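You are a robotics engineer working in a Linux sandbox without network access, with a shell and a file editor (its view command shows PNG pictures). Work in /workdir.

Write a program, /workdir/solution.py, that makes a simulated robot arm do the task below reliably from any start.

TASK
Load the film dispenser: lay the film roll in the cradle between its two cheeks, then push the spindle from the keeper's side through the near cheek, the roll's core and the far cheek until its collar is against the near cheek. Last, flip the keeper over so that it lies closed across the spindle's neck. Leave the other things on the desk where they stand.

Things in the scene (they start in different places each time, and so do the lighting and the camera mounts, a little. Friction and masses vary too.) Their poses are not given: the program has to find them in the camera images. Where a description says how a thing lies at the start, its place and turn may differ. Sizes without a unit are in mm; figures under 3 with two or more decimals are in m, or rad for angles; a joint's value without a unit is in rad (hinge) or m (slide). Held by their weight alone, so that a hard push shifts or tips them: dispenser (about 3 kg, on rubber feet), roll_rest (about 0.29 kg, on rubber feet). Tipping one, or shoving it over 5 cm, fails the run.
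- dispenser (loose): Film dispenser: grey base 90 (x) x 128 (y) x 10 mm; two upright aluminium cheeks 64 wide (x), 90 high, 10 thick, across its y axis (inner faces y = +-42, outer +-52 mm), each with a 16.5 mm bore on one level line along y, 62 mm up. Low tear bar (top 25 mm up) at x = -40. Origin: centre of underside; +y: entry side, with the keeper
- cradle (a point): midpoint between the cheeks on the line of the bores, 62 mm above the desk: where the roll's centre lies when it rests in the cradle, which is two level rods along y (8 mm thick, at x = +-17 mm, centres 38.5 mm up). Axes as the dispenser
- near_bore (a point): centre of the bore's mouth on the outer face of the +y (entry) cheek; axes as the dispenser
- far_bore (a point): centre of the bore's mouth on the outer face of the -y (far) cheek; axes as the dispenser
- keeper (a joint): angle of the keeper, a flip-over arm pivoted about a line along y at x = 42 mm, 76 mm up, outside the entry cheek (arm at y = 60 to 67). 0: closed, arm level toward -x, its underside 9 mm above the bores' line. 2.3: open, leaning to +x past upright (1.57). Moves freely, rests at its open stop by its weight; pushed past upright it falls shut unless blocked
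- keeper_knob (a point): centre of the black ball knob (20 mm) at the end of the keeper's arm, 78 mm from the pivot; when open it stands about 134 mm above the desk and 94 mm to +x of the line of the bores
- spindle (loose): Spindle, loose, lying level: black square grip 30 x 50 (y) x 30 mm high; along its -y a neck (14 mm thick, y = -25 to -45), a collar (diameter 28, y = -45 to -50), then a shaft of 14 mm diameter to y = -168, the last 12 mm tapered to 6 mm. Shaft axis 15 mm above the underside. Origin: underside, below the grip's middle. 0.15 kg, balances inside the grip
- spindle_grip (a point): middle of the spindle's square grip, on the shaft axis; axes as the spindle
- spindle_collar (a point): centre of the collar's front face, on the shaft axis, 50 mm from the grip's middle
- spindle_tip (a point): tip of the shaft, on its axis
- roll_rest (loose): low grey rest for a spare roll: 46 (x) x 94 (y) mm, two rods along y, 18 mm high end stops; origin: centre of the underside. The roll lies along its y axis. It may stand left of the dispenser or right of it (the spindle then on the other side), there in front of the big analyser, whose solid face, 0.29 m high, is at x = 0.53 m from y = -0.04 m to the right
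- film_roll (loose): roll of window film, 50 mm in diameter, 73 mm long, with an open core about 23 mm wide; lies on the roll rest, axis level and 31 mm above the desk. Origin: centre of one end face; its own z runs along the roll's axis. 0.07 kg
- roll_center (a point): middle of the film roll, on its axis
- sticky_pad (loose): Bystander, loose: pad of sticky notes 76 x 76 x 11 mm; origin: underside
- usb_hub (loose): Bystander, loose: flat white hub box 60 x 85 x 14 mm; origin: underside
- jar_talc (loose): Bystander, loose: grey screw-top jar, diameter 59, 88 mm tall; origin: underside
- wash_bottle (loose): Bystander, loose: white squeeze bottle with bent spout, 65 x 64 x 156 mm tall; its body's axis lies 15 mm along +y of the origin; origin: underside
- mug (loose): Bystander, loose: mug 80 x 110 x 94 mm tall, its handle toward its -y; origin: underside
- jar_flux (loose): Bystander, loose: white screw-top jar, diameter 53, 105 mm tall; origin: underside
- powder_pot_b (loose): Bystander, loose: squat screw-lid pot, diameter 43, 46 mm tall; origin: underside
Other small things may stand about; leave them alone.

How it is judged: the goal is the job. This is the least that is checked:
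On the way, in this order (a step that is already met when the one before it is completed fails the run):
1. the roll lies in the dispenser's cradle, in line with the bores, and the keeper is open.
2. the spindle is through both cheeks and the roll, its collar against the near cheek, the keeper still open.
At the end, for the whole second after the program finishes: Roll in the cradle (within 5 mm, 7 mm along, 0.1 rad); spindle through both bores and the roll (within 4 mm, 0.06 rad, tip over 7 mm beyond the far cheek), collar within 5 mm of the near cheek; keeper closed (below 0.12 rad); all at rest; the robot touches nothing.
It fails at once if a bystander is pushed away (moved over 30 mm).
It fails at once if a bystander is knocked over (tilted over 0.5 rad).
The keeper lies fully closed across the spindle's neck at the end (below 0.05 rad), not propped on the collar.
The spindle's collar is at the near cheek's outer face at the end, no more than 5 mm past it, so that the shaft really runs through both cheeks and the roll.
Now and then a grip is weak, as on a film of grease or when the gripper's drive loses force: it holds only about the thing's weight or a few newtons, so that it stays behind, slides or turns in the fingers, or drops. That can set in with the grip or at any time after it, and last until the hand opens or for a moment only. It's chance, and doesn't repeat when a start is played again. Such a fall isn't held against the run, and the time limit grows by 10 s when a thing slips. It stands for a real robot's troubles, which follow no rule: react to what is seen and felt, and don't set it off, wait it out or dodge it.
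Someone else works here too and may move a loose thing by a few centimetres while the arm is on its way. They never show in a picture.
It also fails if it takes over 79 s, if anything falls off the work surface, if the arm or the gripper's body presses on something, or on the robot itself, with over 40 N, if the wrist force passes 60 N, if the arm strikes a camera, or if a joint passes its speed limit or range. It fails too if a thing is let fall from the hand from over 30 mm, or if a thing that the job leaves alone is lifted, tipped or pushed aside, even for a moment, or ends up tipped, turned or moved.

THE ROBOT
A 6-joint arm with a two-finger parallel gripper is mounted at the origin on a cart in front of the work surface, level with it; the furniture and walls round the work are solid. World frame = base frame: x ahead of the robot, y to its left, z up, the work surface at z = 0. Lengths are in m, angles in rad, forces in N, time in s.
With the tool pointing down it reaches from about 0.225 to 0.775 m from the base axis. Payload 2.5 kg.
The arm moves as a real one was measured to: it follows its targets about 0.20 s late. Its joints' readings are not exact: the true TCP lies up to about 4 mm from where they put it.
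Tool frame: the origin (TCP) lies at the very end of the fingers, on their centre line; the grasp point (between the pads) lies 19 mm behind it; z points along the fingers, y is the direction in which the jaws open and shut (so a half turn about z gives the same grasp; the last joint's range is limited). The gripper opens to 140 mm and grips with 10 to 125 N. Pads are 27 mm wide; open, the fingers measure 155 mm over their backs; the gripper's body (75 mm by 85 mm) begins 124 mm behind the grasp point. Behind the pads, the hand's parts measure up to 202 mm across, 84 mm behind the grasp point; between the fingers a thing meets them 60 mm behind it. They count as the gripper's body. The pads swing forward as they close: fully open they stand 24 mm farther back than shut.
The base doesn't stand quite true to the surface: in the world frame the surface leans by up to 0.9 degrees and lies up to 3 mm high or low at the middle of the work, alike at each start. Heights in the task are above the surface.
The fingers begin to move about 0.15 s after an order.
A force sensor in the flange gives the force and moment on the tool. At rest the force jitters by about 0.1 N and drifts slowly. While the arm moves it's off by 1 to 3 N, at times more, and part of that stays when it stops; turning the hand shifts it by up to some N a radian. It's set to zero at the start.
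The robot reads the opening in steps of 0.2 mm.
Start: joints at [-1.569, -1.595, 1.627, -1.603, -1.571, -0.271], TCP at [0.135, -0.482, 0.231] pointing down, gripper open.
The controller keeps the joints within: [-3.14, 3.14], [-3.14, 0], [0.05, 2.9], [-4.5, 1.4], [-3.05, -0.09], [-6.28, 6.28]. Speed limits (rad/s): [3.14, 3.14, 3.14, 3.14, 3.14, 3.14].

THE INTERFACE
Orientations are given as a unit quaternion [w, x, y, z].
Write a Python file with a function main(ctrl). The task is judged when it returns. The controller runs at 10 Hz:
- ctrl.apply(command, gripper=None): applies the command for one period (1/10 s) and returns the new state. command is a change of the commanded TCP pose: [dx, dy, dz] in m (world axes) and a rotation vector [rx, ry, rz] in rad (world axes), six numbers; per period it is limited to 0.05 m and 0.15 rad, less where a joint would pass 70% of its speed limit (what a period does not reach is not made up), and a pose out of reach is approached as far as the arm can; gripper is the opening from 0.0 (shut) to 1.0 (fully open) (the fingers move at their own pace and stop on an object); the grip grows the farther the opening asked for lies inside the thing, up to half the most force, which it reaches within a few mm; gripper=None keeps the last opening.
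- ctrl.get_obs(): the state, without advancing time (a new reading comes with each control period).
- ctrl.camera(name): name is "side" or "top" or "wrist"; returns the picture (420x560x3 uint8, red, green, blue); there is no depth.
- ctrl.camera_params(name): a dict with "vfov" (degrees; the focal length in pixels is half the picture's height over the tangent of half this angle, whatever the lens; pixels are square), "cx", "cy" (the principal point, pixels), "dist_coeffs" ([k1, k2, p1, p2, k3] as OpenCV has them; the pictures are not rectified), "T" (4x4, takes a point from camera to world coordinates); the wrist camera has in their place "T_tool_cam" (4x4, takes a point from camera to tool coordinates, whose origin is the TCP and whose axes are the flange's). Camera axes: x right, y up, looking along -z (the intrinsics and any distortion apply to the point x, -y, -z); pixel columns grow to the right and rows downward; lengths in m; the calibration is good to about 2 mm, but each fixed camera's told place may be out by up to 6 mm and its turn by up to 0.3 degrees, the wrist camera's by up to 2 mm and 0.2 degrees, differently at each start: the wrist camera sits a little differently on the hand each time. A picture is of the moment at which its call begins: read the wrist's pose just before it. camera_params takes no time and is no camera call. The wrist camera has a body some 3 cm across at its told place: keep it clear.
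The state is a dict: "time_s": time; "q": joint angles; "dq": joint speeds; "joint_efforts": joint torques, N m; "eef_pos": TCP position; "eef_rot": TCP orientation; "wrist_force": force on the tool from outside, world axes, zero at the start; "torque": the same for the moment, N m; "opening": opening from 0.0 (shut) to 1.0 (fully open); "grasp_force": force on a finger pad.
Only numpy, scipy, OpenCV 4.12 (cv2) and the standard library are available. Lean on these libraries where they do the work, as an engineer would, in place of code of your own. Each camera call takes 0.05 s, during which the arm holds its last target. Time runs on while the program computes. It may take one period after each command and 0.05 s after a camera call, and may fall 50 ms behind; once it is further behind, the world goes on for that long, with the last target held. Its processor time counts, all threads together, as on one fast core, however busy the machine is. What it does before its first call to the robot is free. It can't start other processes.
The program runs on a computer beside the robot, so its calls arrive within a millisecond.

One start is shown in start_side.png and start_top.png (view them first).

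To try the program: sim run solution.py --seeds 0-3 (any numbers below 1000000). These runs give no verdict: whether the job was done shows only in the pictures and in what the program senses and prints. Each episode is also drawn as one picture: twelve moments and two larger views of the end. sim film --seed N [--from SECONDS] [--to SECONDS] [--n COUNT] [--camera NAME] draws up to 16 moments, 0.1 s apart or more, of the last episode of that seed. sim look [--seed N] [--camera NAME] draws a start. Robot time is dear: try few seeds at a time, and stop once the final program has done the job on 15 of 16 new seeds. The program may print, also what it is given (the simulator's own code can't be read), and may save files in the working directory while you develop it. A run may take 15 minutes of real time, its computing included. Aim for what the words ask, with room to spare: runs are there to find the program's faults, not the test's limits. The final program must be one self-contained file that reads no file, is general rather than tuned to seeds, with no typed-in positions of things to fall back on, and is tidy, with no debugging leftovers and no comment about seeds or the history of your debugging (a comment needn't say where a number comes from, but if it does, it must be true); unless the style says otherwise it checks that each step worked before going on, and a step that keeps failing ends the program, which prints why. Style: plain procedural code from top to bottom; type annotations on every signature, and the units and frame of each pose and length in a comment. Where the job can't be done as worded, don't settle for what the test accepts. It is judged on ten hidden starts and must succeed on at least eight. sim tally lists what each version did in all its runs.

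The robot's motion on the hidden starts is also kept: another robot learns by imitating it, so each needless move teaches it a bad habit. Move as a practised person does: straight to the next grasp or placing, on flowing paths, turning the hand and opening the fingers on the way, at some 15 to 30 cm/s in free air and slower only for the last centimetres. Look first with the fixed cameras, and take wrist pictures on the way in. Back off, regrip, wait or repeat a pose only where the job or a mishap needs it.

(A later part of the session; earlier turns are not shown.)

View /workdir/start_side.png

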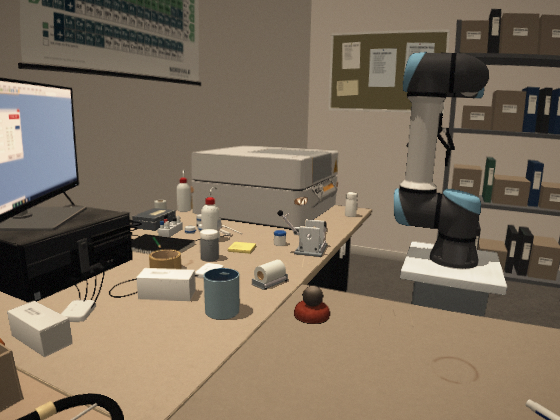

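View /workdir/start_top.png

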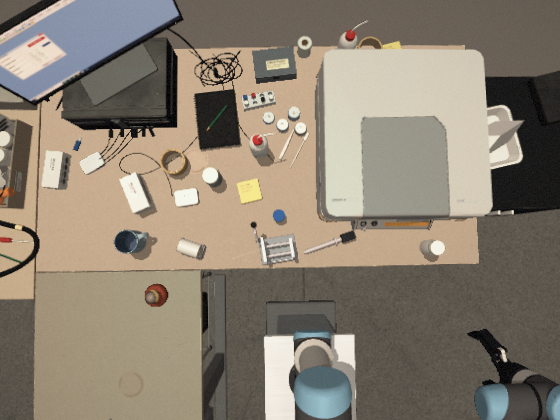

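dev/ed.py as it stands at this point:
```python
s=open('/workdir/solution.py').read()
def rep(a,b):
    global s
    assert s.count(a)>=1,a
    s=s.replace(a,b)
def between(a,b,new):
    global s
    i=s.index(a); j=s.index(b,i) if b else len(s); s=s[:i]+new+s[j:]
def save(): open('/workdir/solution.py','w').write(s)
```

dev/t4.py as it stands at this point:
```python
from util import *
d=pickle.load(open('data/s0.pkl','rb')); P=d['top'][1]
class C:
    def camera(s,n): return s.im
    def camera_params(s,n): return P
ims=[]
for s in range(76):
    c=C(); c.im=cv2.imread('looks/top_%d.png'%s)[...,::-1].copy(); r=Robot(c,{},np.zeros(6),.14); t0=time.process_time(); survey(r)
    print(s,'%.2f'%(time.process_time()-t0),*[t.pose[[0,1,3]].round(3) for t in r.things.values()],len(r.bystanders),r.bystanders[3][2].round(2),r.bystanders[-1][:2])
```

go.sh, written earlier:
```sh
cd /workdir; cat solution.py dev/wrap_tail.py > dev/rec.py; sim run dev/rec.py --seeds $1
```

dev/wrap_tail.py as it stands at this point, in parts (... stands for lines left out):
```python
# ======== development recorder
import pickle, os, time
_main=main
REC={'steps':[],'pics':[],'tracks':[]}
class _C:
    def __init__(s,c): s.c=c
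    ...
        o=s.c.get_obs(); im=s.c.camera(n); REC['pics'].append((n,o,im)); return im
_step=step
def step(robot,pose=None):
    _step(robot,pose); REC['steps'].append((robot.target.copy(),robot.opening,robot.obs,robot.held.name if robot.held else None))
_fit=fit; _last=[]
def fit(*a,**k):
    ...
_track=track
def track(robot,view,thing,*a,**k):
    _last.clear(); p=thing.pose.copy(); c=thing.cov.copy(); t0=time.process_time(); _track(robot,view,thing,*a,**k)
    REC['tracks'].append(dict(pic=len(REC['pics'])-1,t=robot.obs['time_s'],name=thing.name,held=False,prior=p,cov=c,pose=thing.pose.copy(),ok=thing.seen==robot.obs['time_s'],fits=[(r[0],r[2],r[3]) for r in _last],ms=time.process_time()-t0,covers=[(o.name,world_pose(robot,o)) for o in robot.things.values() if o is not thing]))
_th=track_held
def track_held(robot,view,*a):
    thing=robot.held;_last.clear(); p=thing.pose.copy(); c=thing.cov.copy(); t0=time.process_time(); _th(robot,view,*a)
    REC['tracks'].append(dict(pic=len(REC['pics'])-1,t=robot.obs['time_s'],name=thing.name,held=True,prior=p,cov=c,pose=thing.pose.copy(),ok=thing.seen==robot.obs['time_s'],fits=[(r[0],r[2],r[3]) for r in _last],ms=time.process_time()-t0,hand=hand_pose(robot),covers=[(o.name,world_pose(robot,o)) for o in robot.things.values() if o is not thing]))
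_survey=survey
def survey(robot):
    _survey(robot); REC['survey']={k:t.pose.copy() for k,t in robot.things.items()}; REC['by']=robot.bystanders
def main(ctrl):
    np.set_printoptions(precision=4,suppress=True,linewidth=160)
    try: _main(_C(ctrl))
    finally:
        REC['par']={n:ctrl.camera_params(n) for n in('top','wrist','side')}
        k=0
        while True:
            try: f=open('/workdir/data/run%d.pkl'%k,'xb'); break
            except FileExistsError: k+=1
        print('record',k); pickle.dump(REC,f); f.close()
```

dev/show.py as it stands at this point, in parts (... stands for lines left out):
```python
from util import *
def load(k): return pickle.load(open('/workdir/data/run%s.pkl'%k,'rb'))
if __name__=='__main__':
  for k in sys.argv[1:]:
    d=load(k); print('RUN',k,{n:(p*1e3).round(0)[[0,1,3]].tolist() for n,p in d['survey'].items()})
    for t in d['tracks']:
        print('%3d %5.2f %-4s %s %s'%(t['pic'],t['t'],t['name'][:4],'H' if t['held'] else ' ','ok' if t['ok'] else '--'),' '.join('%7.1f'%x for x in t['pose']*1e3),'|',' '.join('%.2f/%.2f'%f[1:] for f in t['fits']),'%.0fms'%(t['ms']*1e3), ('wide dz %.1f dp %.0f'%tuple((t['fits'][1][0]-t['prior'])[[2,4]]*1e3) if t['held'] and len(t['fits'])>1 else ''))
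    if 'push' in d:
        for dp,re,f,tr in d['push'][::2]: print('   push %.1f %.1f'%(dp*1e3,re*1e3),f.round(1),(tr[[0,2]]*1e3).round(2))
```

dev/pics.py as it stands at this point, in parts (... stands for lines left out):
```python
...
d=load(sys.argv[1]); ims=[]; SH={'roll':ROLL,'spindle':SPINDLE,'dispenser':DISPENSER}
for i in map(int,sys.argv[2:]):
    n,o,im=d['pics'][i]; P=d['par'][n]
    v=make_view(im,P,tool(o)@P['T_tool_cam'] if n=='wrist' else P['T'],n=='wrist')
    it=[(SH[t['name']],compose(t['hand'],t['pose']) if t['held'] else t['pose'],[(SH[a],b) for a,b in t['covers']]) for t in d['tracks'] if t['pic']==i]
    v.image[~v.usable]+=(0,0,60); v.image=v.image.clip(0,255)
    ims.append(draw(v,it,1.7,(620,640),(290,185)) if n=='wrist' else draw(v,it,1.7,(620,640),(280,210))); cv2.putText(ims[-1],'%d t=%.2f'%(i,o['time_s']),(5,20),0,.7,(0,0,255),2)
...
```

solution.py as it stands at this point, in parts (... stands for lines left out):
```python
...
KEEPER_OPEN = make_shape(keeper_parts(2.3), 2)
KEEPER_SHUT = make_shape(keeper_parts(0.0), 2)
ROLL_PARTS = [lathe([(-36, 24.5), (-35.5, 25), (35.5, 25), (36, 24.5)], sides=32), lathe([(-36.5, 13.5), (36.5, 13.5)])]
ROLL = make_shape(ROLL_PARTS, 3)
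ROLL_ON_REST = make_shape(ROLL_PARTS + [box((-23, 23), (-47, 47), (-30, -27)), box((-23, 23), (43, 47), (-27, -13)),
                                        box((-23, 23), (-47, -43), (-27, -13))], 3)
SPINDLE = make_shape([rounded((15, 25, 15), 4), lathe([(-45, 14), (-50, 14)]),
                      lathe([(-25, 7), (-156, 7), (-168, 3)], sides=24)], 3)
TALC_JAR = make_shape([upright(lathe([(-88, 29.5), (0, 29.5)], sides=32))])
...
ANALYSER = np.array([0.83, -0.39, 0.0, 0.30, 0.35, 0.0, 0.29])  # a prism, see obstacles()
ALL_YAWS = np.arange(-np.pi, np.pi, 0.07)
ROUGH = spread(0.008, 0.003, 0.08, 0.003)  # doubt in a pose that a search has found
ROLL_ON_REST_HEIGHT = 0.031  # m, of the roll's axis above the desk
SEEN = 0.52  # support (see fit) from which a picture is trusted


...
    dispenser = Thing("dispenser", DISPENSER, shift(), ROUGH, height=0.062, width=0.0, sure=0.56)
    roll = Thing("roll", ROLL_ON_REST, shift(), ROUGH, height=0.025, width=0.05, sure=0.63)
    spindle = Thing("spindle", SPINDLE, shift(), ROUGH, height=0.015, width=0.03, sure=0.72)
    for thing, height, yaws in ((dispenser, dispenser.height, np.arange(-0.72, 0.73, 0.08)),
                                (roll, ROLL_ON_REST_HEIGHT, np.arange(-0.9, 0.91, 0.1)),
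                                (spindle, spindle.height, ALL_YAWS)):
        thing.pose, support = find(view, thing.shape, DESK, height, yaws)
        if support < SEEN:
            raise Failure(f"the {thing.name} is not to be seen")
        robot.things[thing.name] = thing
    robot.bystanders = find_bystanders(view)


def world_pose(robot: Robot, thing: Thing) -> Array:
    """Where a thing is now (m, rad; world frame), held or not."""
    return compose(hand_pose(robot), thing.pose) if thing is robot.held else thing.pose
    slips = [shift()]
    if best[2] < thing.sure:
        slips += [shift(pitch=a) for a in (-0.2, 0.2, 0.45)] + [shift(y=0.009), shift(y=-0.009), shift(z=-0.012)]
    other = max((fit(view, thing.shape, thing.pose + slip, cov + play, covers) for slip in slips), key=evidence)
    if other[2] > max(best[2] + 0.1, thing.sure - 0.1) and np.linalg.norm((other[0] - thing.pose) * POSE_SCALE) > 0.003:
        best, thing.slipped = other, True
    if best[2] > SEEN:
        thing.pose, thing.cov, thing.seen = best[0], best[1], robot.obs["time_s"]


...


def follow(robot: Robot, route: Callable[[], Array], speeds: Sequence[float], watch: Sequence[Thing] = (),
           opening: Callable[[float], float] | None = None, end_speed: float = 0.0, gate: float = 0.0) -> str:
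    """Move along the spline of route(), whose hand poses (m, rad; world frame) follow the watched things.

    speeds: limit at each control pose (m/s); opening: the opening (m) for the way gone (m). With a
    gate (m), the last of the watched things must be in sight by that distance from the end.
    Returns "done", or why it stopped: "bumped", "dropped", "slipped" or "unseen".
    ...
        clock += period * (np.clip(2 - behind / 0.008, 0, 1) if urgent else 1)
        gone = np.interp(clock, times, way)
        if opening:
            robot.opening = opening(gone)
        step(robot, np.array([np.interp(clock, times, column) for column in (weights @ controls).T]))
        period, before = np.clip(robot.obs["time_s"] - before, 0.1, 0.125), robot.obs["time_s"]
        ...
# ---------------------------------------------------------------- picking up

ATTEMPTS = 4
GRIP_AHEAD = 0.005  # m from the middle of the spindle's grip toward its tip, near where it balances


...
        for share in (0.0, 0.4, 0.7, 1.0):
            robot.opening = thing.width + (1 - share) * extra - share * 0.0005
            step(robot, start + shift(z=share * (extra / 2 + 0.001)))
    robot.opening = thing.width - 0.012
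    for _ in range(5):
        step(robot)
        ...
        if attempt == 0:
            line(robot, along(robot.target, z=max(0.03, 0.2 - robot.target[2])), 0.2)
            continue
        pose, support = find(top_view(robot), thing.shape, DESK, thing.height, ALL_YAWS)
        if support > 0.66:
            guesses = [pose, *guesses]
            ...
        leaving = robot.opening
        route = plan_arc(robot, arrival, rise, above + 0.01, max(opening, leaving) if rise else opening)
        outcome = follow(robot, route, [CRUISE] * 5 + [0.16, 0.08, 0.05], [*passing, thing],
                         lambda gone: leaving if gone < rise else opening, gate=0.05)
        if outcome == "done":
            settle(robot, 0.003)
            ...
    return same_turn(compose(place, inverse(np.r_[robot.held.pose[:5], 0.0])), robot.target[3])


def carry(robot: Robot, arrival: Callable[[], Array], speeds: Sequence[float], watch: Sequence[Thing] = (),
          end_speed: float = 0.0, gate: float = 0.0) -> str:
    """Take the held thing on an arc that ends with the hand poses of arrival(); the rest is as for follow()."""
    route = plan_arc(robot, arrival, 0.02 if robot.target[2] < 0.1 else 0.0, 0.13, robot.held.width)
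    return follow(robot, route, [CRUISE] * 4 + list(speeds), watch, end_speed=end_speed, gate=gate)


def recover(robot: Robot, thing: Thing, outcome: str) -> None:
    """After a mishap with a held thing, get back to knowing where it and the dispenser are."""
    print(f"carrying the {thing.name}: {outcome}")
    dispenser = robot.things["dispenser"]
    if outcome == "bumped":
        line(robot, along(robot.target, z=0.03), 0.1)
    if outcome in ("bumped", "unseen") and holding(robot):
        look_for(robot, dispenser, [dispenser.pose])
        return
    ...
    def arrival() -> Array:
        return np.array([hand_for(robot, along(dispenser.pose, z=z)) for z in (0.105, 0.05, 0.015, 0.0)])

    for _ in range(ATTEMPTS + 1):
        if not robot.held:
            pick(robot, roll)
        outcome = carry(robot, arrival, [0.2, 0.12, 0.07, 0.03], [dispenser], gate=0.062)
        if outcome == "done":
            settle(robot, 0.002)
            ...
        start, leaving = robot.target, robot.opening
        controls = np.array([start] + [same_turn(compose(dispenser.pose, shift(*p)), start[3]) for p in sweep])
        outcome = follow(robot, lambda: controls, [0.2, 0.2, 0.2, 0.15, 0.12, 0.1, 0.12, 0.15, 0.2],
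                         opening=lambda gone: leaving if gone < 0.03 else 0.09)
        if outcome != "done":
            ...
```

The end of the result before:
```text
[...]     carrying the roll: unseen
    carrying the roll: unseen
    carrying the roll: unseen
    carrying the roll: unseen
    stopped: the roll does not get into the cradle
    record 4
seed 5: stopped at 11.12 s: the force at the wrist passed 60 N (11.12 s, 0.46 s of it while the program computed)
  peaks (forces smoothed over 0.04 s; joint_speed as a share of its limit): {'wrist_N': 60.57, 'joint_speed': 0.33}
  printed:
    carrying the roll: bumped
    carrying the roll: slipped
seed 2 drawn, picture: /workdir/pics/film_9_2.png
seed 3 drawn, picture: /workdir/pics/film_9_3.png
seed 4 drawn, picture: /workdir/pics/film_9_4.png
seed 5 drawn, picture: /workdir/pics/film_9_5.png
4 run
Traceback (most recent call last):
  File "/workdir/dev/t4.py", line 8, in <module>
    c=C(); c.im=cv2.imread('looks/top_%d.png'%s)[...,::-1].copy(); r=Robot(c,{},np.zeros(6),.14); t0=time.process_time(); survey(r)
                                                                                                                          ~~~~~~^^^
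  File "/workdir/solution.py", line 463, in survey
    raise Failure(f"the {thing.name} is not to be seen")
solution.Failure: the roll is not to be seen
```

```bash
cd /workdir; ls -la data; sim film --seed 2 --from 7.6 --to 9.2 --n 9 --camera wrist; sim film --seed 5 --from 5 --to 11.1 --n 16 --camera wrist;  sim film --seed 4 --from 4.5 --to 10 --n 16 --camera wrist; wc -l /tmp/t4.txt
```

```text
total 269892
drwxr-xr-x 2 agent agent     4096 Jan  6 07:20 .
drwxr-xr-x 6 agent agent     4096 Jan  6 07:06 ..
-rw-r--r-- 1 agent agent 24117984 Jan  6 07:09 run0.pkl
-rw-r--r-- 1 agent agent 36890119 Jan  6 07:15 run1.pkl
-rw-r--r-- 1 agent agent 43988572 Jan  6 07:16 run2.pkl
-rw-r--r-- 1 agent agent 51076669 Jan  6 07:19 run3.pkl
-rw-r--r-- 1 agent agent 67108864 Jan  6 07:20 run4.pkl
-rw-r--r-- 1 agent agent  2118574 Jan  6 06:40 s0.pkl
-rw-r--r-- 1 agent agent 51046326 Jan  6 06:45 survey0.pkl
picture: /workdir/pics/part_0_2.png
picture: /workdir/pics/part_1_5.png
picture: /workdir/pics/part_2_4.png
50 /tmp/t4.txt
```

View /workdir/pics/part_0_2.png

View /workdir/pics/part_1_5.png

View /workdir/pics/part_2_4.png

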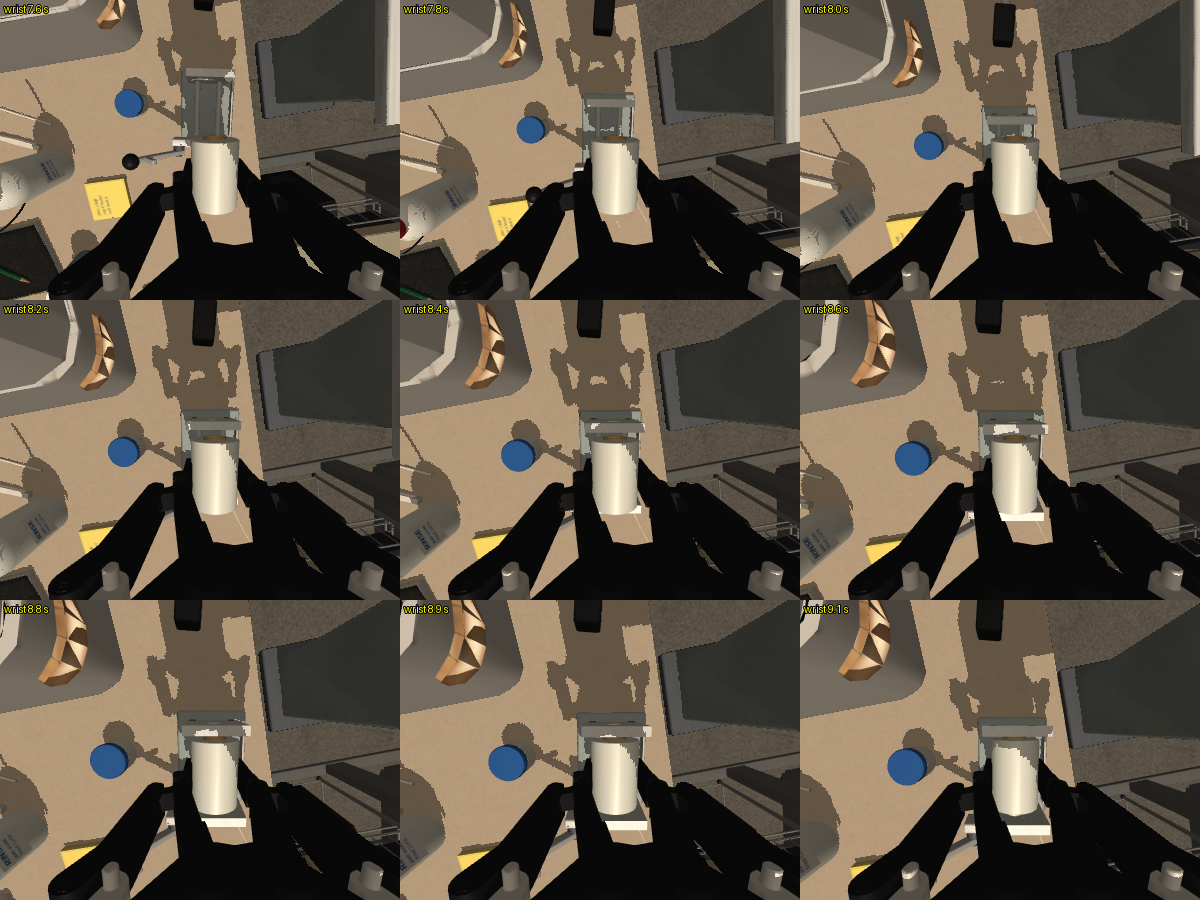

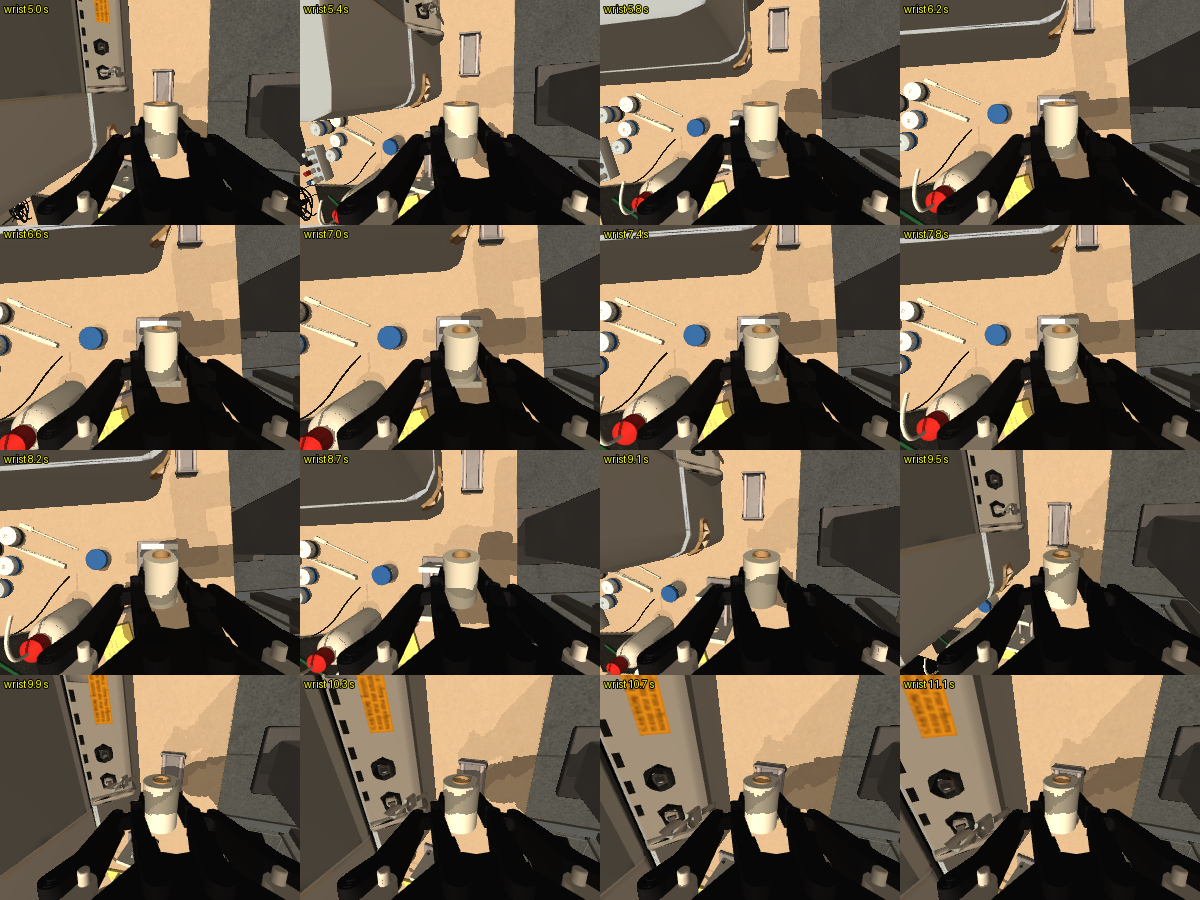

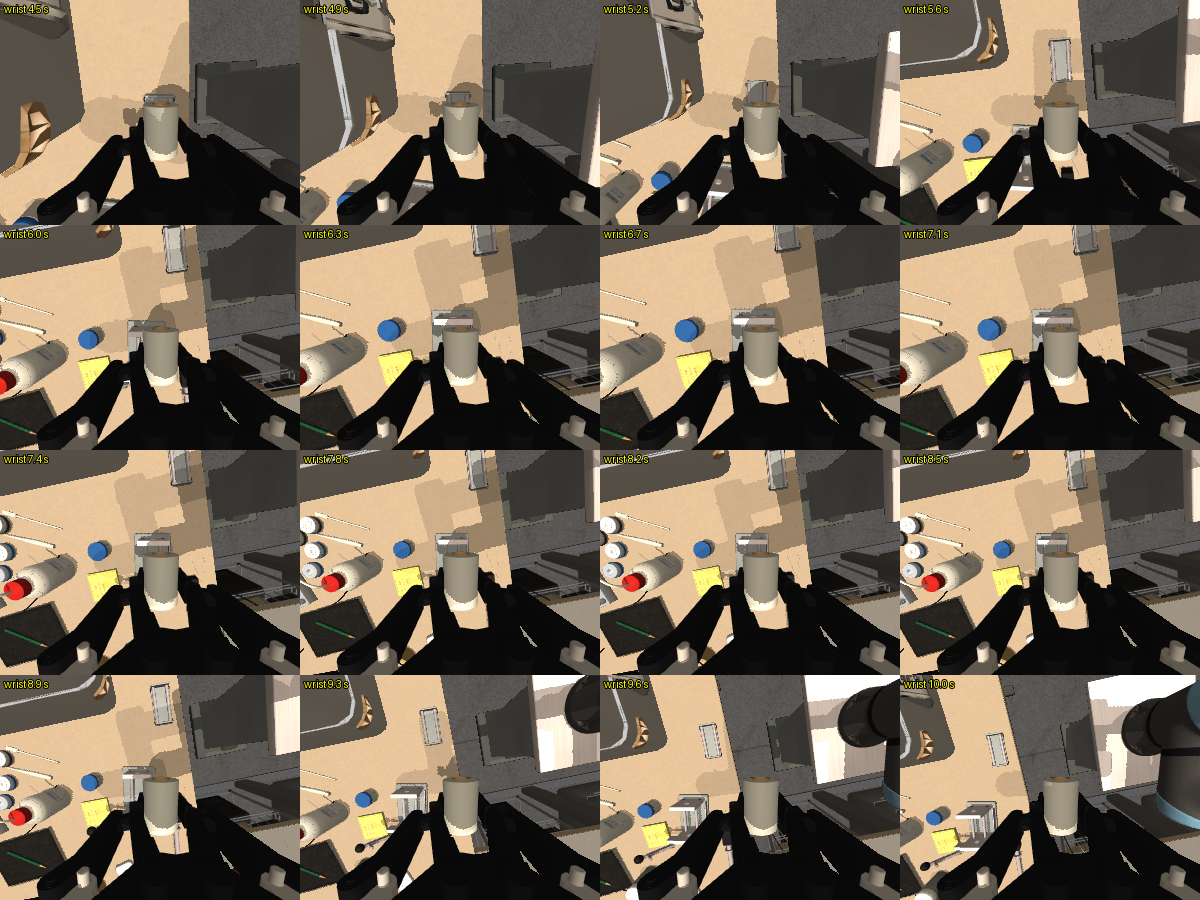

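```bash
cd /workdir/dev; rm ../data/run4.pkl; python3 - <<'E'
from ed import *
rep("SPINDLE = make_shape(",'''# The top camera is too far off to tell the core from the film.
PLAIN_ROLL_PART = lathe([(-36.5, 25), (36.5, 25)], sides=32)
PLAIN_ROLL = make_shape([PLAIN_ROLL_PART])
PLAIN_ROLL_ON_REST = make_shape([PLAIN_ROLL_PART, *REST_PARTS])
SPINDLE = make_shape(''')
between("ROLL_ON_REST = make_shape(ROLL_PARTS","# The top camera is too","ROLL_ON_REST = make_shape(ROLL_PARTS + REST_PARTS, 3)\n")
rep("ROLL = make_shape(ROLL_PARTS, 3)","REST_PARTS = [box((-23, 23), y, z) for y, z in (((-47, 47), (-30, -27)), ((43, 47), (-27, -13)), ((-47, -43), (-27, -13)))]\nROLL = make_shape(ROLL_PARTS, 3)")
between("    for thing, height, yaws in ((disp","        if support < SEEN",'''    for thing, shape, height, yaws in ((dispenser, DISPENSER, dispenser.height, np.arange(-0.72, 0.73, 0.08)),
                                       (roll, PLAIN_ROLL_ON_REST, 0.031, np.arange(-0.9, 0.91, 0.1)),
                                       (spindle, SPINDLE, spindle.height, ALL_YAWS)):
        thing.pose, support = find(view, shape, DESK, height, yaws)
''')
rep("ROLL_ON_REST_HEIGHT = 0.031  # m, of the roll's axis above the desk\n","")
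rep("find(top_view(robot), thing.shape, DESK,","find(top_view(robot), PLAIN_ROLL if thing.name == \"roll\" else thing.shape, DESK,\n                            ")
rep("def world_pose(",'''def register(robot: Robot, offset: Array) -> None:
    """Take the top camera's error (m, world x and y), as found on the roll, out of what only it has seen."""
    if np.linalg.norm(offset) > 0.018:  # more than its error can be: the roll was moved
        return
    for thing in robot.things.values():
        if thing.seen == -np.inf:
            thing.pose, thing.cov = thing.pose + shift(*offset), spread(0.002, 0.002, 0.015, 0.003)
    for prism in robot.bystanders:
        prism[:2] += offset


def world_pose(''')
rep('''    for _ in range(ATTEMPTS + 1):
        if not robot.held:
            pick(robot, roll)
''','''    surveyed = roll.pose
    pick(robot, roll)
    register(robot, roll.picked[:2] - surveyed[:2])
    for _ in range(ATTEMPTS + 1):
        if not robot.held:
            pick(robot, roll)
''')
# opening schedule takes way gone and way left
rep("opening: Callable[[float], float] | None","opening: Callable[[float, float], float] | None")
rep("the opening (m) for the way gone (m)","the opening (m) for the way gone and left (m)")
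rep("opening(gone)","opening(gone, way[-1] - gone)")
rep("lambda gone: leaving","lambda gone, left: leaving")
between("def carry(","def recover",'''def carry(robot: Robot, arrival: Callable[[], Array], speeds: Sequence[float], watch: Sequence[Thing] = (),
          end_speed: float = 0.0, gate: float = 0.0) -> str:
    """Take the held thing on an arc that ends with the hand poses of arrival(); the rest is as for follow().

    If the arc ends at rest, the grip eases for the last centimetre, so that the thing slides
    in the fingers rather than being pressed down should it land early.
    """
    width = robot.held.width
    route = plan_arc(robot, arrival, 0.02 if robot.target[2] < 0.1 else 0.0, 0.13, width)
    return follow(robot, route, [CRUISE] * 4 + list(speeds), watch,
                  lambda gone, left: width - (0.0008 if left < 0.014 and not end_speed else SQUEEZE), end_speed, gate)


''')
rep("robot.opening = thing.width - 0.012","robot.opening = thing.width - SQUEEZE")
rep("GRIP_AHEAD = ","SQUEEZE = 0.012  # m that the fingers are sent inside a thing for a firm grip\nGRIP_AHEAD = ")
between("    other = max((fit(view, thing.shape, thing.pose + slip","    if best[2] > SEEN:",'''    other = max((fit(view, thing.shape, thing.pose + slip, cov + play, covers) for slip in slips), key=evidence)
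    moved = np.linalg.norm((other[0] - thing.pose) * POSE_SCALE)
    if other[2] > max(best[2] + 0.12, thing.sure - 0.04) and other[3] > 0.8 * best[3] and moved > 0.003:
        best, thing.slipped = other, True
''')
save()
E
python3 - <<'E'
s=open('wrap_tail.py').read()
s=s.replace('''REC={'steps':[],'pics':[],'tracks':[]}''','''_k=10
while True:
    try: os.mkdir('/workdir/data/r%d'%_k); break
    except FileExistsError: _k+=1
_f=open('/workdir/data/r%d/log.pkl'%_k,'wb',buffering=0)
class _L(list):
    def __init__(s,n): s.n=n
    def append(s,x):
        if s.n=='pics': np.save('/workdir/data/r%d/%d.npy'%(_k,len(s)),x[2]); x=x[:2]
        list.append(s,0); _f.write(pickle.dumps((s.n,x)))
REC={n:_L(n) for n in('steps','pics','tracks','push','misc','prints')}
_print=print
def print(*a):
    REC['prints'].append((_now[0],' '.join(map(str,a)))); _print('%.1f'%_now[0],*a)
_now=[0]''')
s=s.replace("_step(robot,pose); ","_step(robot,pose); _now[0]=robot.obs['time_s']; ")
s=s.replace("REC['survey']={k:t.pose.copy() for k,t in robot.things.items()}; REC['by']=robot.bystanders","REC['misc'].append(dict(survey={k:t.pose.copy() for k,t in robot.things.items()},by=robot.bystanders,par={n:robot.ctrl.camera_params(n) for n in('top','wrist','side')}))")
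s=s[:s.index("    try: _main")]+"    _print('record',_k); _main(_C(ctrl))\n"
s=s.replace("name=thing.name,","name=thing.name,rest=thing.shape is ROLL_ON_REST,")
s+='''_sight=sight
def sight(robot,thing,guesses):
    _last.clear(); r=_sight(robot,thing,guesses)
    REC['tracks'].append(dict(pic=len(REC['pics'])-1,t=robot.obs['time_s'],name=thing.name,rest=thing.shape is ROLL_ON_REST,held=False,prior=guesses[0],cov=thing.cov,pose=thing.pose.copy(),ok=r,fits=[(x[0],x[2],x[3]) for x in _last],ms=0,covers=[(o.name,world_pose(robot,o)) for o in robot.things.values() if o is not thing])); return r
'''
open('wrap_tail.py','w').write(s)
s=open('show.py').read()
s=s.replace("def load(k): return pickle.load(open('/workdir/data/run%s.pkl'%k,'rb'))",'''def load(k):
    if int(k)<10: return pickle.load(open('/workdir/data/run%s.pkl'%k,'rb'))
    d={n:[] for n in('steps','pics','tracks','push','misc','prints')}; f=open('/workdir/data/r%s/log.pkl'%k,'rb')
    while True:
        try: n,x=pickle.load(f)
        except Exception: break
        if n=='pics': x=(*x,np.load('/workdir/data/r%s/%d.npy'%(k,len(d[n])),mmap_mode='r'))
        d[n].append(x)
    for m in d['misc']: d.update(m)
    return d''')
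open('show.py','w').write(s)
s=open('pics.py').read().replace("[(SH[t['name']],","[(ROLL_ON_REST if t.get('rest') else SH[t['name']],").replace("make_view(im,","make_view(np.array(im),"); open('pics.py','w').write(s)
s=open('replay.py').read().replace("make_view(im,","make_view(np.array(im),"); open('replay.py','w').write(s)
E
cd ..; df -h . | tail -1; python3 dev/t4.py | wc -l; bash dev/go.sh 4-5; python3 dev/show.py 10 11 | grep -v push | awk '$2<9 || /RUN/'
```

```text
/dev/vda        252G  2.7G   79G   4% /
76
seed 4: ran (25.87 s, 0.62 s of it while the program computed)
  peaks (forces smoothed over 0.04 s; joint_speed as a share of its limit): {'wrist_N': 13.84, 'joint_speed': 0.43}
  printed:
    record 11
    6.2 carrying the roll: unseen
    8.6 roll [-0.0011 -0.0002  0.0008 -0.0217 -0.0164 -0.0036] 0.5178339898210447
    21.9 spindle done 0.0 [ 0.0001  0.1022 -0.0024  0.0006 -0.0047  0.0344] 0.11780360658460784
    24.3 keeper done 0.2739804319018182 0.12089697967190224
    24.5 keeper done 0.7622983346594902 0.15097998221733241
    24.5 the dispenser is loaded
seed 5: ran (25.35 s, 0.4 s of it while the program computed)
  peaks (forces smoothed over 0.04 s; joint_speed as a share of its limit): {'wrist_N': 15.42, 'joint_speed': 0.34}
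  printed:
    record 10
    7.8 carrying the roll: bumped
    10.8 roll [-0.0008  0.0012 -0.0032 -0.0026 -0.001  -0.0263] 0.6135703667256536
    21.4 spindle done 0.0 [-0.0002  0.1023 -0.0026  0.0028 -0.0078  0.0203] 0.11772260613994931
    23.8 keeper done 0.23767366411726154 0.1089685289477278
    24.0 keeper done 0.7346537504778703 0.1374199912687729
    24.0 the dispenser is loaded
seed 4 drawn, picture: /workdir/pics/film_11_4.png
seed 5 drawn, picture: /workdir/pics/film_11_5.png
2 run
RUN 10 {'dispenser': [566.0, 112.0, -81.0], 'roll': [481.0, -135.0, -66.0], 'spindle': [430.0, 350.0, 1239.0]}
  1  1.55 roll   ok   483.6  -139.8    31.4   -63.0     9.6   -11.3 | 0.73/0.19 4ms 
  2  1.80 roll   ok   484.5  -138.7    29.3   -39.7     9.4   -11.4 | 0.64/0.39 4ms 
  3  2.05 roll   ok   484.8  -138.4    29.1   -39.5     9.2   -11.4 | 0.72/0.25 8ms 
  4  2.30 roll   ok   486.3  -137.8    28.0   -45.3     9.0   -11.9 | 0.61/0.70 0.61/0.70 0.44/0.71 44ms 
  5  2.55 roll   ok   486.1  -137.5    27.6   -44.5     7.8   -12.5 | 0.64/0.77 8ms 
  6  2.80 roll   ok   486.3  -137.4    27.2   -44.8     6.4   -12.7 | 0.62/0.77 0.61/0.77 0.34/0.77 44ms 
  7  3.05 roll   ok   486.4  -137.5    27.0   -47.0     4.8   -12.4 | 0.62/0.77 0.63/0.77 0.45/0.76 48ms 
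  8  3.30 roll   ok   486.2  -137.5    26.9   -47.5     3.0   -12.3 | 0.63/0.76 0.63/0.76 0.35/0.76 64ms 
  9  3.95 roll H --     0.0    -0.0     9.6     0.0     0.0     0.0 | 0.49/0.20 0.58/0.20 0.52/0.20 0.62/0.15 0.55/0.13 0.45/0.18 0.59/0.21 0.41/0.20 40ms wide dz 3.1 dp -15
 10  4.20 roll H ok    -1.2     0.2     9.6     0.8    -0.1   -54.7 | 0.53/0.20 0.62/0.19 0.59/0.20 0.59/0.20 0.54/0.13 0.61/0.18 0.59/0.21 0.62/0.20 56ms wide dz 2.6 dp -15
 10  4.20 disp   --   571.2   109.5    62.0   -80.9     9.9   -11.2 | 0.00/0.00 8ms 
 11  4.45 roll H ok    -0.8     0.3     9.7     1.4    -0.2    31.7 | 0.57/0.20 0.60/0.20 0.63/0.20 0.53/0.20 0.47/0.13 0.46/0.19 0.44/0.21 0.58/0.20 40ms wide dz 0.4 dp -16
 11  4.45 disp   --   571.2   109.5    62.0   -80.9     9.9   -11.2 | 0.96/0.04 8ms 
 12  4.70 roll H ok    -0.7     0.3     9.7     1.1    -0.2    40.7 | 0.60/0.20 0.62/0.20 0.65/0.20 0.54/0.19 0.46/0.13 0.46/0.19 0.30/0.21 0.61/0.20 52ms wide dz 0.1 dp -13
 12  4.70 disp   ok   568.1   112.7    62.2   -83.5    10.0   -11.6 | 0.94/0.16 4ms 
 13  4.95 roll H ok    -0.6     0.4     9.7     0.8    -0.3    -3.8 | 0.61/0.20 0.63/0.20 0.66/0.20 0.51/0.20 0.51/0.13 0.47/0.18 0.30/0.20 0.62/0.20 44ms wide dz 0.4 dp -12
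 13  4.95 disp   ok   568.5   113.1    62.1   -81.0    10.3   -11.8 | 0.73/0.18 4ms 
 14  5.20 roll H ok    -0.6     0.4     9.7     0.6    -0.3    -4.9 | 0.59/0.20 0.61/0.20 0.63/0.20 0.62/0.19 0.51/0.13 0.48/0.18 0.26/0.20 0.62/0.20 44ms wide dz -0.0 dp -8
 14  5.20 disp   --   568.5   113.1    62.1   -81.0    10.3   -11.8 | 0.50/0.44 0.47/0.44 0.43/0.45 68ms 
 15  5.45 roll H ok    -0.5     0.3     9.7     0.9    -0.4   -10.8 | 0.56/0.20 0.56/0.20 0.56/0.20 0.59/0.17 0.44/0.13 0.48/0.18 0.28/0.20 0.57/0.20 44ms wide dz -0.7 dp -7
 15  5.45 disp   ok   569.4   114.2    61.2   -83.3    10.9   -11.5 | 0.66/0.33 8ms 
 16  5.70 roll H ok    -0.5     0.3     9.7     1.0    -0.5   -10.0 | 0.55/0.19 0.57/0.19 0.59/0.20 0.61/0.19 0.38/0.14 0.61/0.18 0.35/0.20 0.57/0.20 40ms wide dz -0.3 dp -10
 16  5.70 disp   ok   569.3   114.0    61.6   -82.1    11.9   -11.4 | 0.66/0.30 8ms 
 17  5.95 roll H ok    -0.5     0.3     9.7     1.5    -0.5    -7.4 | 0.64/0.19 0.67/0.19 8ms wide dz -0.9 dp -7
 17  5.95 disp   ok   569.4   113.6    61.4   -79.8    13.3   -10.1 | 0.86/0.40 4ms 
 18  6.20 roll H ok    -0.5     0.2     9.6     1.7    -0.6    -9.9 | 0.62/0.19 0.65/0.19 0.49/0.20 0.65/0.19 0.36/0.13 0.47/0.18 0.59/0.20 0.66/0.19 52ms wide dz -0.4 dp -14
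 18  6.20 disp   ok   569.4   113.6    61.3   -78.8    12.4    -9.7 | 0.81/0.48 8ms 
 19  6.45 roll H ok    -0.5    -1.1    11.6     1.7   -60.1    -7.9 | 0.52/0.19 0.55/0.19 0.53/0.17 0.56/0.15 0.48/0.13 0.47/0.12 0.57/0.15 0.65/0.17 40ms wide dz 0.9 dp -18
 19  6.45 disp   ok   569.3   113.4    61.4   -77.4    12.1    -9.6 | 0.83/0.49 4ms 
 20  6.70 roll H ok    -0.5     4.5    11.7     1.7   171.1    -3.4 | 0.45/0.14 0.55/0.12 0.52/0.13 0.45/0.12 0.38/0.13 0.70/0.18 0.36/0.13 0.47/0.17 40ms wide dz 10.0 dp -6
 20  6.70 disp   ok   569.4   113.2    61.2   -77.6    12.0    -9.3 | 0.79/0.59 8ms 
 21  6.95 roll H --    -0.5     4.5    11.7     1.7   171.1    -3.4 | 0.49/0.16 0.60/0.19 0.57/0.18 0.44/0.13 0.41/0.11 0.51/0.12 0.53/0.12 0.51/0.19 40ms wide dz -4.8 dp -10
 21  6.95 disp   ok   569.5   113.2    61.1   -77.0    11.9    -9.2 | 0.75/0.65 8ms 
 22  7.20 roll H ok    -0.6     4.7    12.9     1.6   174.9     1.2 | 0.58/0.15 0.59/0.15 0.58/0.19 0.42/0.13 0.53/0.11 0.28/0.11 0.60/0.12 0.64/0.14 40ms wide dz 1.8 dp 19
 22  7.20 disp   ok   569.3   113.3    61.4   -76.9    11.9    -8.9 | 0.76/0.65 8ms 
 23  7.45 roll H ok    -0.6    -1.7    29.0     1.6   139.1     0.5 | 0.05/0.15 0.58/0.14 0.67/0.18 0.42/0.13 0.35/0.12 0.16/0.12 0.43/0.09 0.61/0.16 40ms wide dz 16.5 dp 22
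 23  7.45 disp   ok   569.3   113.2    61.6   -76.9    11.9    -8.5 | 0.79/0.55 8ms 
 24  7.90 roll H --    -0.6    -1.7    29.0     1.6   139.1     0.5 | 0.31/0.10 0.50/0.14 0.53/0.10 0.36/0.11 0.32/0.13 0.24/0.13 0.53/0.16 0.32/0.10 36ms wide dz 10.5 dp 18
 25  8.15 roll H ok    -0.6    -2.6    25.5     1.8   133.0     2.7 | 0.51/0.15 0.45/0.12 0.67/0.19 0.48/0.12 0.53/0.15 0.28/0.13 0.44/0.15 0.72/0.15 40ms wide dz 1.5 dp -11
 26  8.70 disp   ok   569.3   113.4    62.2   -77.9    13.4    -7.6 | 0.79/0.48 0.79/0.47 0.50/0.51 0.79/0.48 0.29/0.51 0ms 
 27  8.95 roll H ok    -0.4    -2.4    24.8     1.7   135.7   -16.1 | 0.65/0.16 0.66/0.16 12ms wide dz -1.3 dp 5
 27  8.95 disp   ok   569.4   113.3    62.5   -77.8    14.4    -5.9 | 0.79/0.48 8ms 
RUN 11 {'dispenser': [537.0, 172.0, -202.0], 'roll': [433.0, -27.0, -46.0], 'spindle': [453.0, 262.0, 3040.0]}
  1  1.75 roll   --   432.7   -27.4    31.0   -46.1     9.5   -11.6 | 0.19/0.62 0.33/0.76 0.31/0.76 40ms 
  2  2.00 roll   --   432.7   -27.4    31.0   -46.1     9.5   -11.6 | 0.18/0.76 0.34/0.76 0.33/0.76 44ms 
  3  2.25 roll   --   432.7   -27.4    31.0   -46.1     9.5   -11.6 | 0.18/0.58 0.24/0.77 0.24/0.77 44ms 
  4  2.50 roll   ok   442.2   -27.1    28.9   -63.7     9.0   -11.6 | 0.53/0.57 0.63/0.57 0.62/0.59 40ms 
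  5  2.75 roll   ok   441.9   -30.5    28.2   -47.9     8.0   -11.7 | 0.61/0.56 0.68/0.56 0.33/0.56 44ms 
  6  3.00 roll   ok   441.8   -30.7    28.2   -48.0     6.6   -11.8 | 0.69/0.56 8ms 
  7  3.25 roll   ok   441.7   -30.8    28.1   -47.4     5.2   -12.1 | 0.70/0.56 8ms 
  8  3.50 roll   ok   441.5   -30.9    28.0   -46.3     3.4   -12.3 | 0.73/0.56 8ms 
  9  4.15 roll H ok     0.6    -0.0    15.9    -4.9    -0.1   -10.4 | 0.58/0.30 0.62/0.30 0.65/0.30 0.54/0.30 0.37/0.26 0.48/0.30 0.58/0.30 0.50/0.30 44ms wide dz -1.4 dp -10
 10  4.40 roll H ok     0.6    -0.0    15.9    -5.0    -0.1     2.1 | 0.59/0.30 0.62/0.30 0.58/0.30 0.63/0.30 0.35/0.24 0.42/0.30 0.54/0.30 0.54/0.30 48ms wide dz -0.9 dp -9
 10  4.40 disp   --   545.9   169.0    62.0  -202.3    11.2    -9.9 | 0.32/0.17 0.12/0.35 0.13/0.34 244ms 
 11  4.67 roll H ok     0.6    -0.0    15.8    -5.0    -0.2     2.4 | 0.60/0.30 0.62/0.30 0.58/0.30 0.63/0.30 0.35/0.24 0.41/0.30 0.48/0.30 0.62/0.30 44ms wide dz -0.6 dp -9
 11  4.67 disp   --   545.9   169.0    62.0  -202.3    11.2    -9.9 | 0.38/0.21 0.11/0.41 0.13/0.42 80ms 
 12  4.92 roll H ok     0.6    -0.0    15.8    -5.2    -0.2     4.3 | 0.59/0.30 0.60/0.30 0.56/0.30 0.61/0.30 0.35/0.24 0.40/0.30 0.35/0.30 0.61/0.30 48ms wide dz -0.6 dp -11
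 12  4.92 disp   --   545.9   169.0    62.0  -202.3    11.2    -9.9 | 0.33/0.29 0.16/0.62 0.11/0.58 76ms 
 13  5.17 roll H ok     0.6     0.0    15.7    -5.2    -0.3     6.8 | 0.58/0.30 0.60/0.30 0.55/0.30 0.49/0.30 0.35/0.24 0.39/0.30 0.35/0.30 0.60/0.30 44ms wide dz -0.8 dp -12
 13  5.17 disp   --   545.9   169.0    62.0  -202.3    11.2    -9.9 | 0.27/0.79 0.19/0.88 0.21/0.85 52ms 
 14  5.42 roll H ok     0.6     0.0    15.7    -5.4    -0.4     5.1 | 0.57/0.30 0.59/0.30 0.57/0.30 0.50/0.30 0.36/0.24 0.42/0.30 0.44/0.30 0.59/0.30 48ms wide dz -0.9 dp -12
 14  5.42 disp   --   545.9   169.0    62.0  -202.3    11.2    -9.9 | 0.20/1.21 0.17/1.23 0.13/1.35 56ms 
 15  5.67 roll H ok     0.6     0.1    15.7    -5.4    -0.5     6.6 | 0.57/0.30 0.60/0.30 0.55/0.30 0.54/0.30 0.40/0.24 0.51/0.30 0.31/0.30 0.59/0.30 44ms wide dz -0.7 dp -12
 15  5.67 disp   --   545.9   169.0    62.0  -202.3    11.2    -9.9 | 0.29/1.17 0.23/1.23 0.29/1.17 56ms 
 16  5.92 roll H --     0.6     0.1    15.7    -5.4    -0.5     6.6 | 0.50/0.30 0.44/0.30 0.40/0.30 0.48/0.30 0.41/0.26 0.53/0.30 0.46/0.30 0.44/0.30 48ms wide dz 1.3 dp -59
 16  5.92 disp   --   545.9   169.0    62.0  -202.3    11.2    -9.9 | 0.42/0.86 0.42/0.85 0.24/0.83 52ms 
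 17  6.17 roll H ok     0.6     0.0    15.6    -4.9    -0.5     8.4 | 0.57/0.30 0.59/0.30 0.52/0.30 0.59/0.30 0.43/0.26 0.49/0.30 0.51/0.30 0.59/0.30 44ms wide dz -0.5 dp -10
 17  6.17 disp   --   545.9   169.0    62.0  -202.3    11.2    -9.9 | 0.47/0.81 0.47/0.81 0.24/0.70 52ms 
 18  6.62 disp   ok   545.8   173.4    60.3  -195.8    11.2    -9.5 | 0.51/0.87 0.52/0.85 0.25/0.80 0.23/0.80 0.20/0.86 0ms 
 19  6.83 roll H --     0.6     0.0    15.6    -4.9    -0.5     8.4 | 0.50/0.30 0.51/0.30 0.40/0.30 0.48/0.28 0.45/0.27 0.47/0.30 0.32/0.30 0.41/0.30 43ms wide dz -0.6 dp -4
 19  6.83 disp   ok   545.8   173.5    60.2  -195.8    11.1    -9.4 | 0.52/0.86 0.52/0.86 0.18/0.86 60ms 
 20  7.08 roll H ok     0.6     0.0    15.6    -4.6    -0.6    12.9 | 0.55/0.30 0.56/0.30 0.42/0.30 0.48/0.30 0.47/0.27 0.48/0.30 0.48/0.30 0.41/0.30 44ms wide dz -0.5 dp -8
 20  7.08 disp   --   545.8   173.5    60.2  -195.8    11.1    -9.4 | 0.51/0.86 0.51/0.86 0.27/0.74 52ms 
 21  7.33 roll H ok     0.6     0.0    15.6    -4.4    -0.6    -2.5 | 0.56/0.30 0.57/0.30 0.49/0.30 0.52/0.30 0.29/0.25 0.49/0.30 0.53/0.30 0.57/0.30 43ms wide dz -0.5 dp -8
 21  7.33 disp   --   545.8   173.5    60.2  -195.8    11.1    -9.4 | 0.49/0.88 0.49/0.88 0.25/0.75 52ms 
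 22  7.58 roll H ok     0.6     0.0    15.6    -4.2    -0.7    -1.1 | 0.52/0.30 0.53/0.30 0.46/0.30 0.49/0.30 0.30/0.24 0.47/0.30 0.49/0.27 0.54/0.30 44ms wide dz -0.6 dp -9
 22  7.58 disp   --   545.8   173.5    60.2  -195.8    11.1    -9.4 | 0.50/0.90 0.50/0.90 0.31/0.92 56ms 
 23  7.83 roll H --     0.6     0.0    15.6    -4.2    -0.7    -1.1 | 0.38/0.30 0.39/0.30 0.37/0.27 0.40/0.26 0.23/0.25 0.41/0.30 0.30/0.24 0.35/0.24 48ms wide dz 0.1 dp -10
 23  7.83 disp   ok   545.7   173.3    60.6  -196.8    12.1    -8.8 | 0.52/0.94 0.52/0.94 0.30/0.96 64ms 
 24  8.08 roll H --     0.6     0.0    15.6    -4.2    -0.7    -1.1 | 0.51/0.24 0.53/0.23 0.40/0.23 0.38/0.30 0.31/0.20 0.34/0.28 0.51/0.17 0.54/0.23 40ms wide dz -0.0 dp -8
 24  8.08 disp   ok   545.7   173.0    60.9  -198.0    12.2    -8.5 | 0.60/0.96 8ms 
 26  8.88 disp   ok   545.8   172.9    60.9  -198.4    12.4    -8.6 | 0.57/1.07 12ms 
 26  8.88 spin   --   461.7   258.7    15.0  3039.6   -10.2    11.0 | 0.11/0.09 4ms
```

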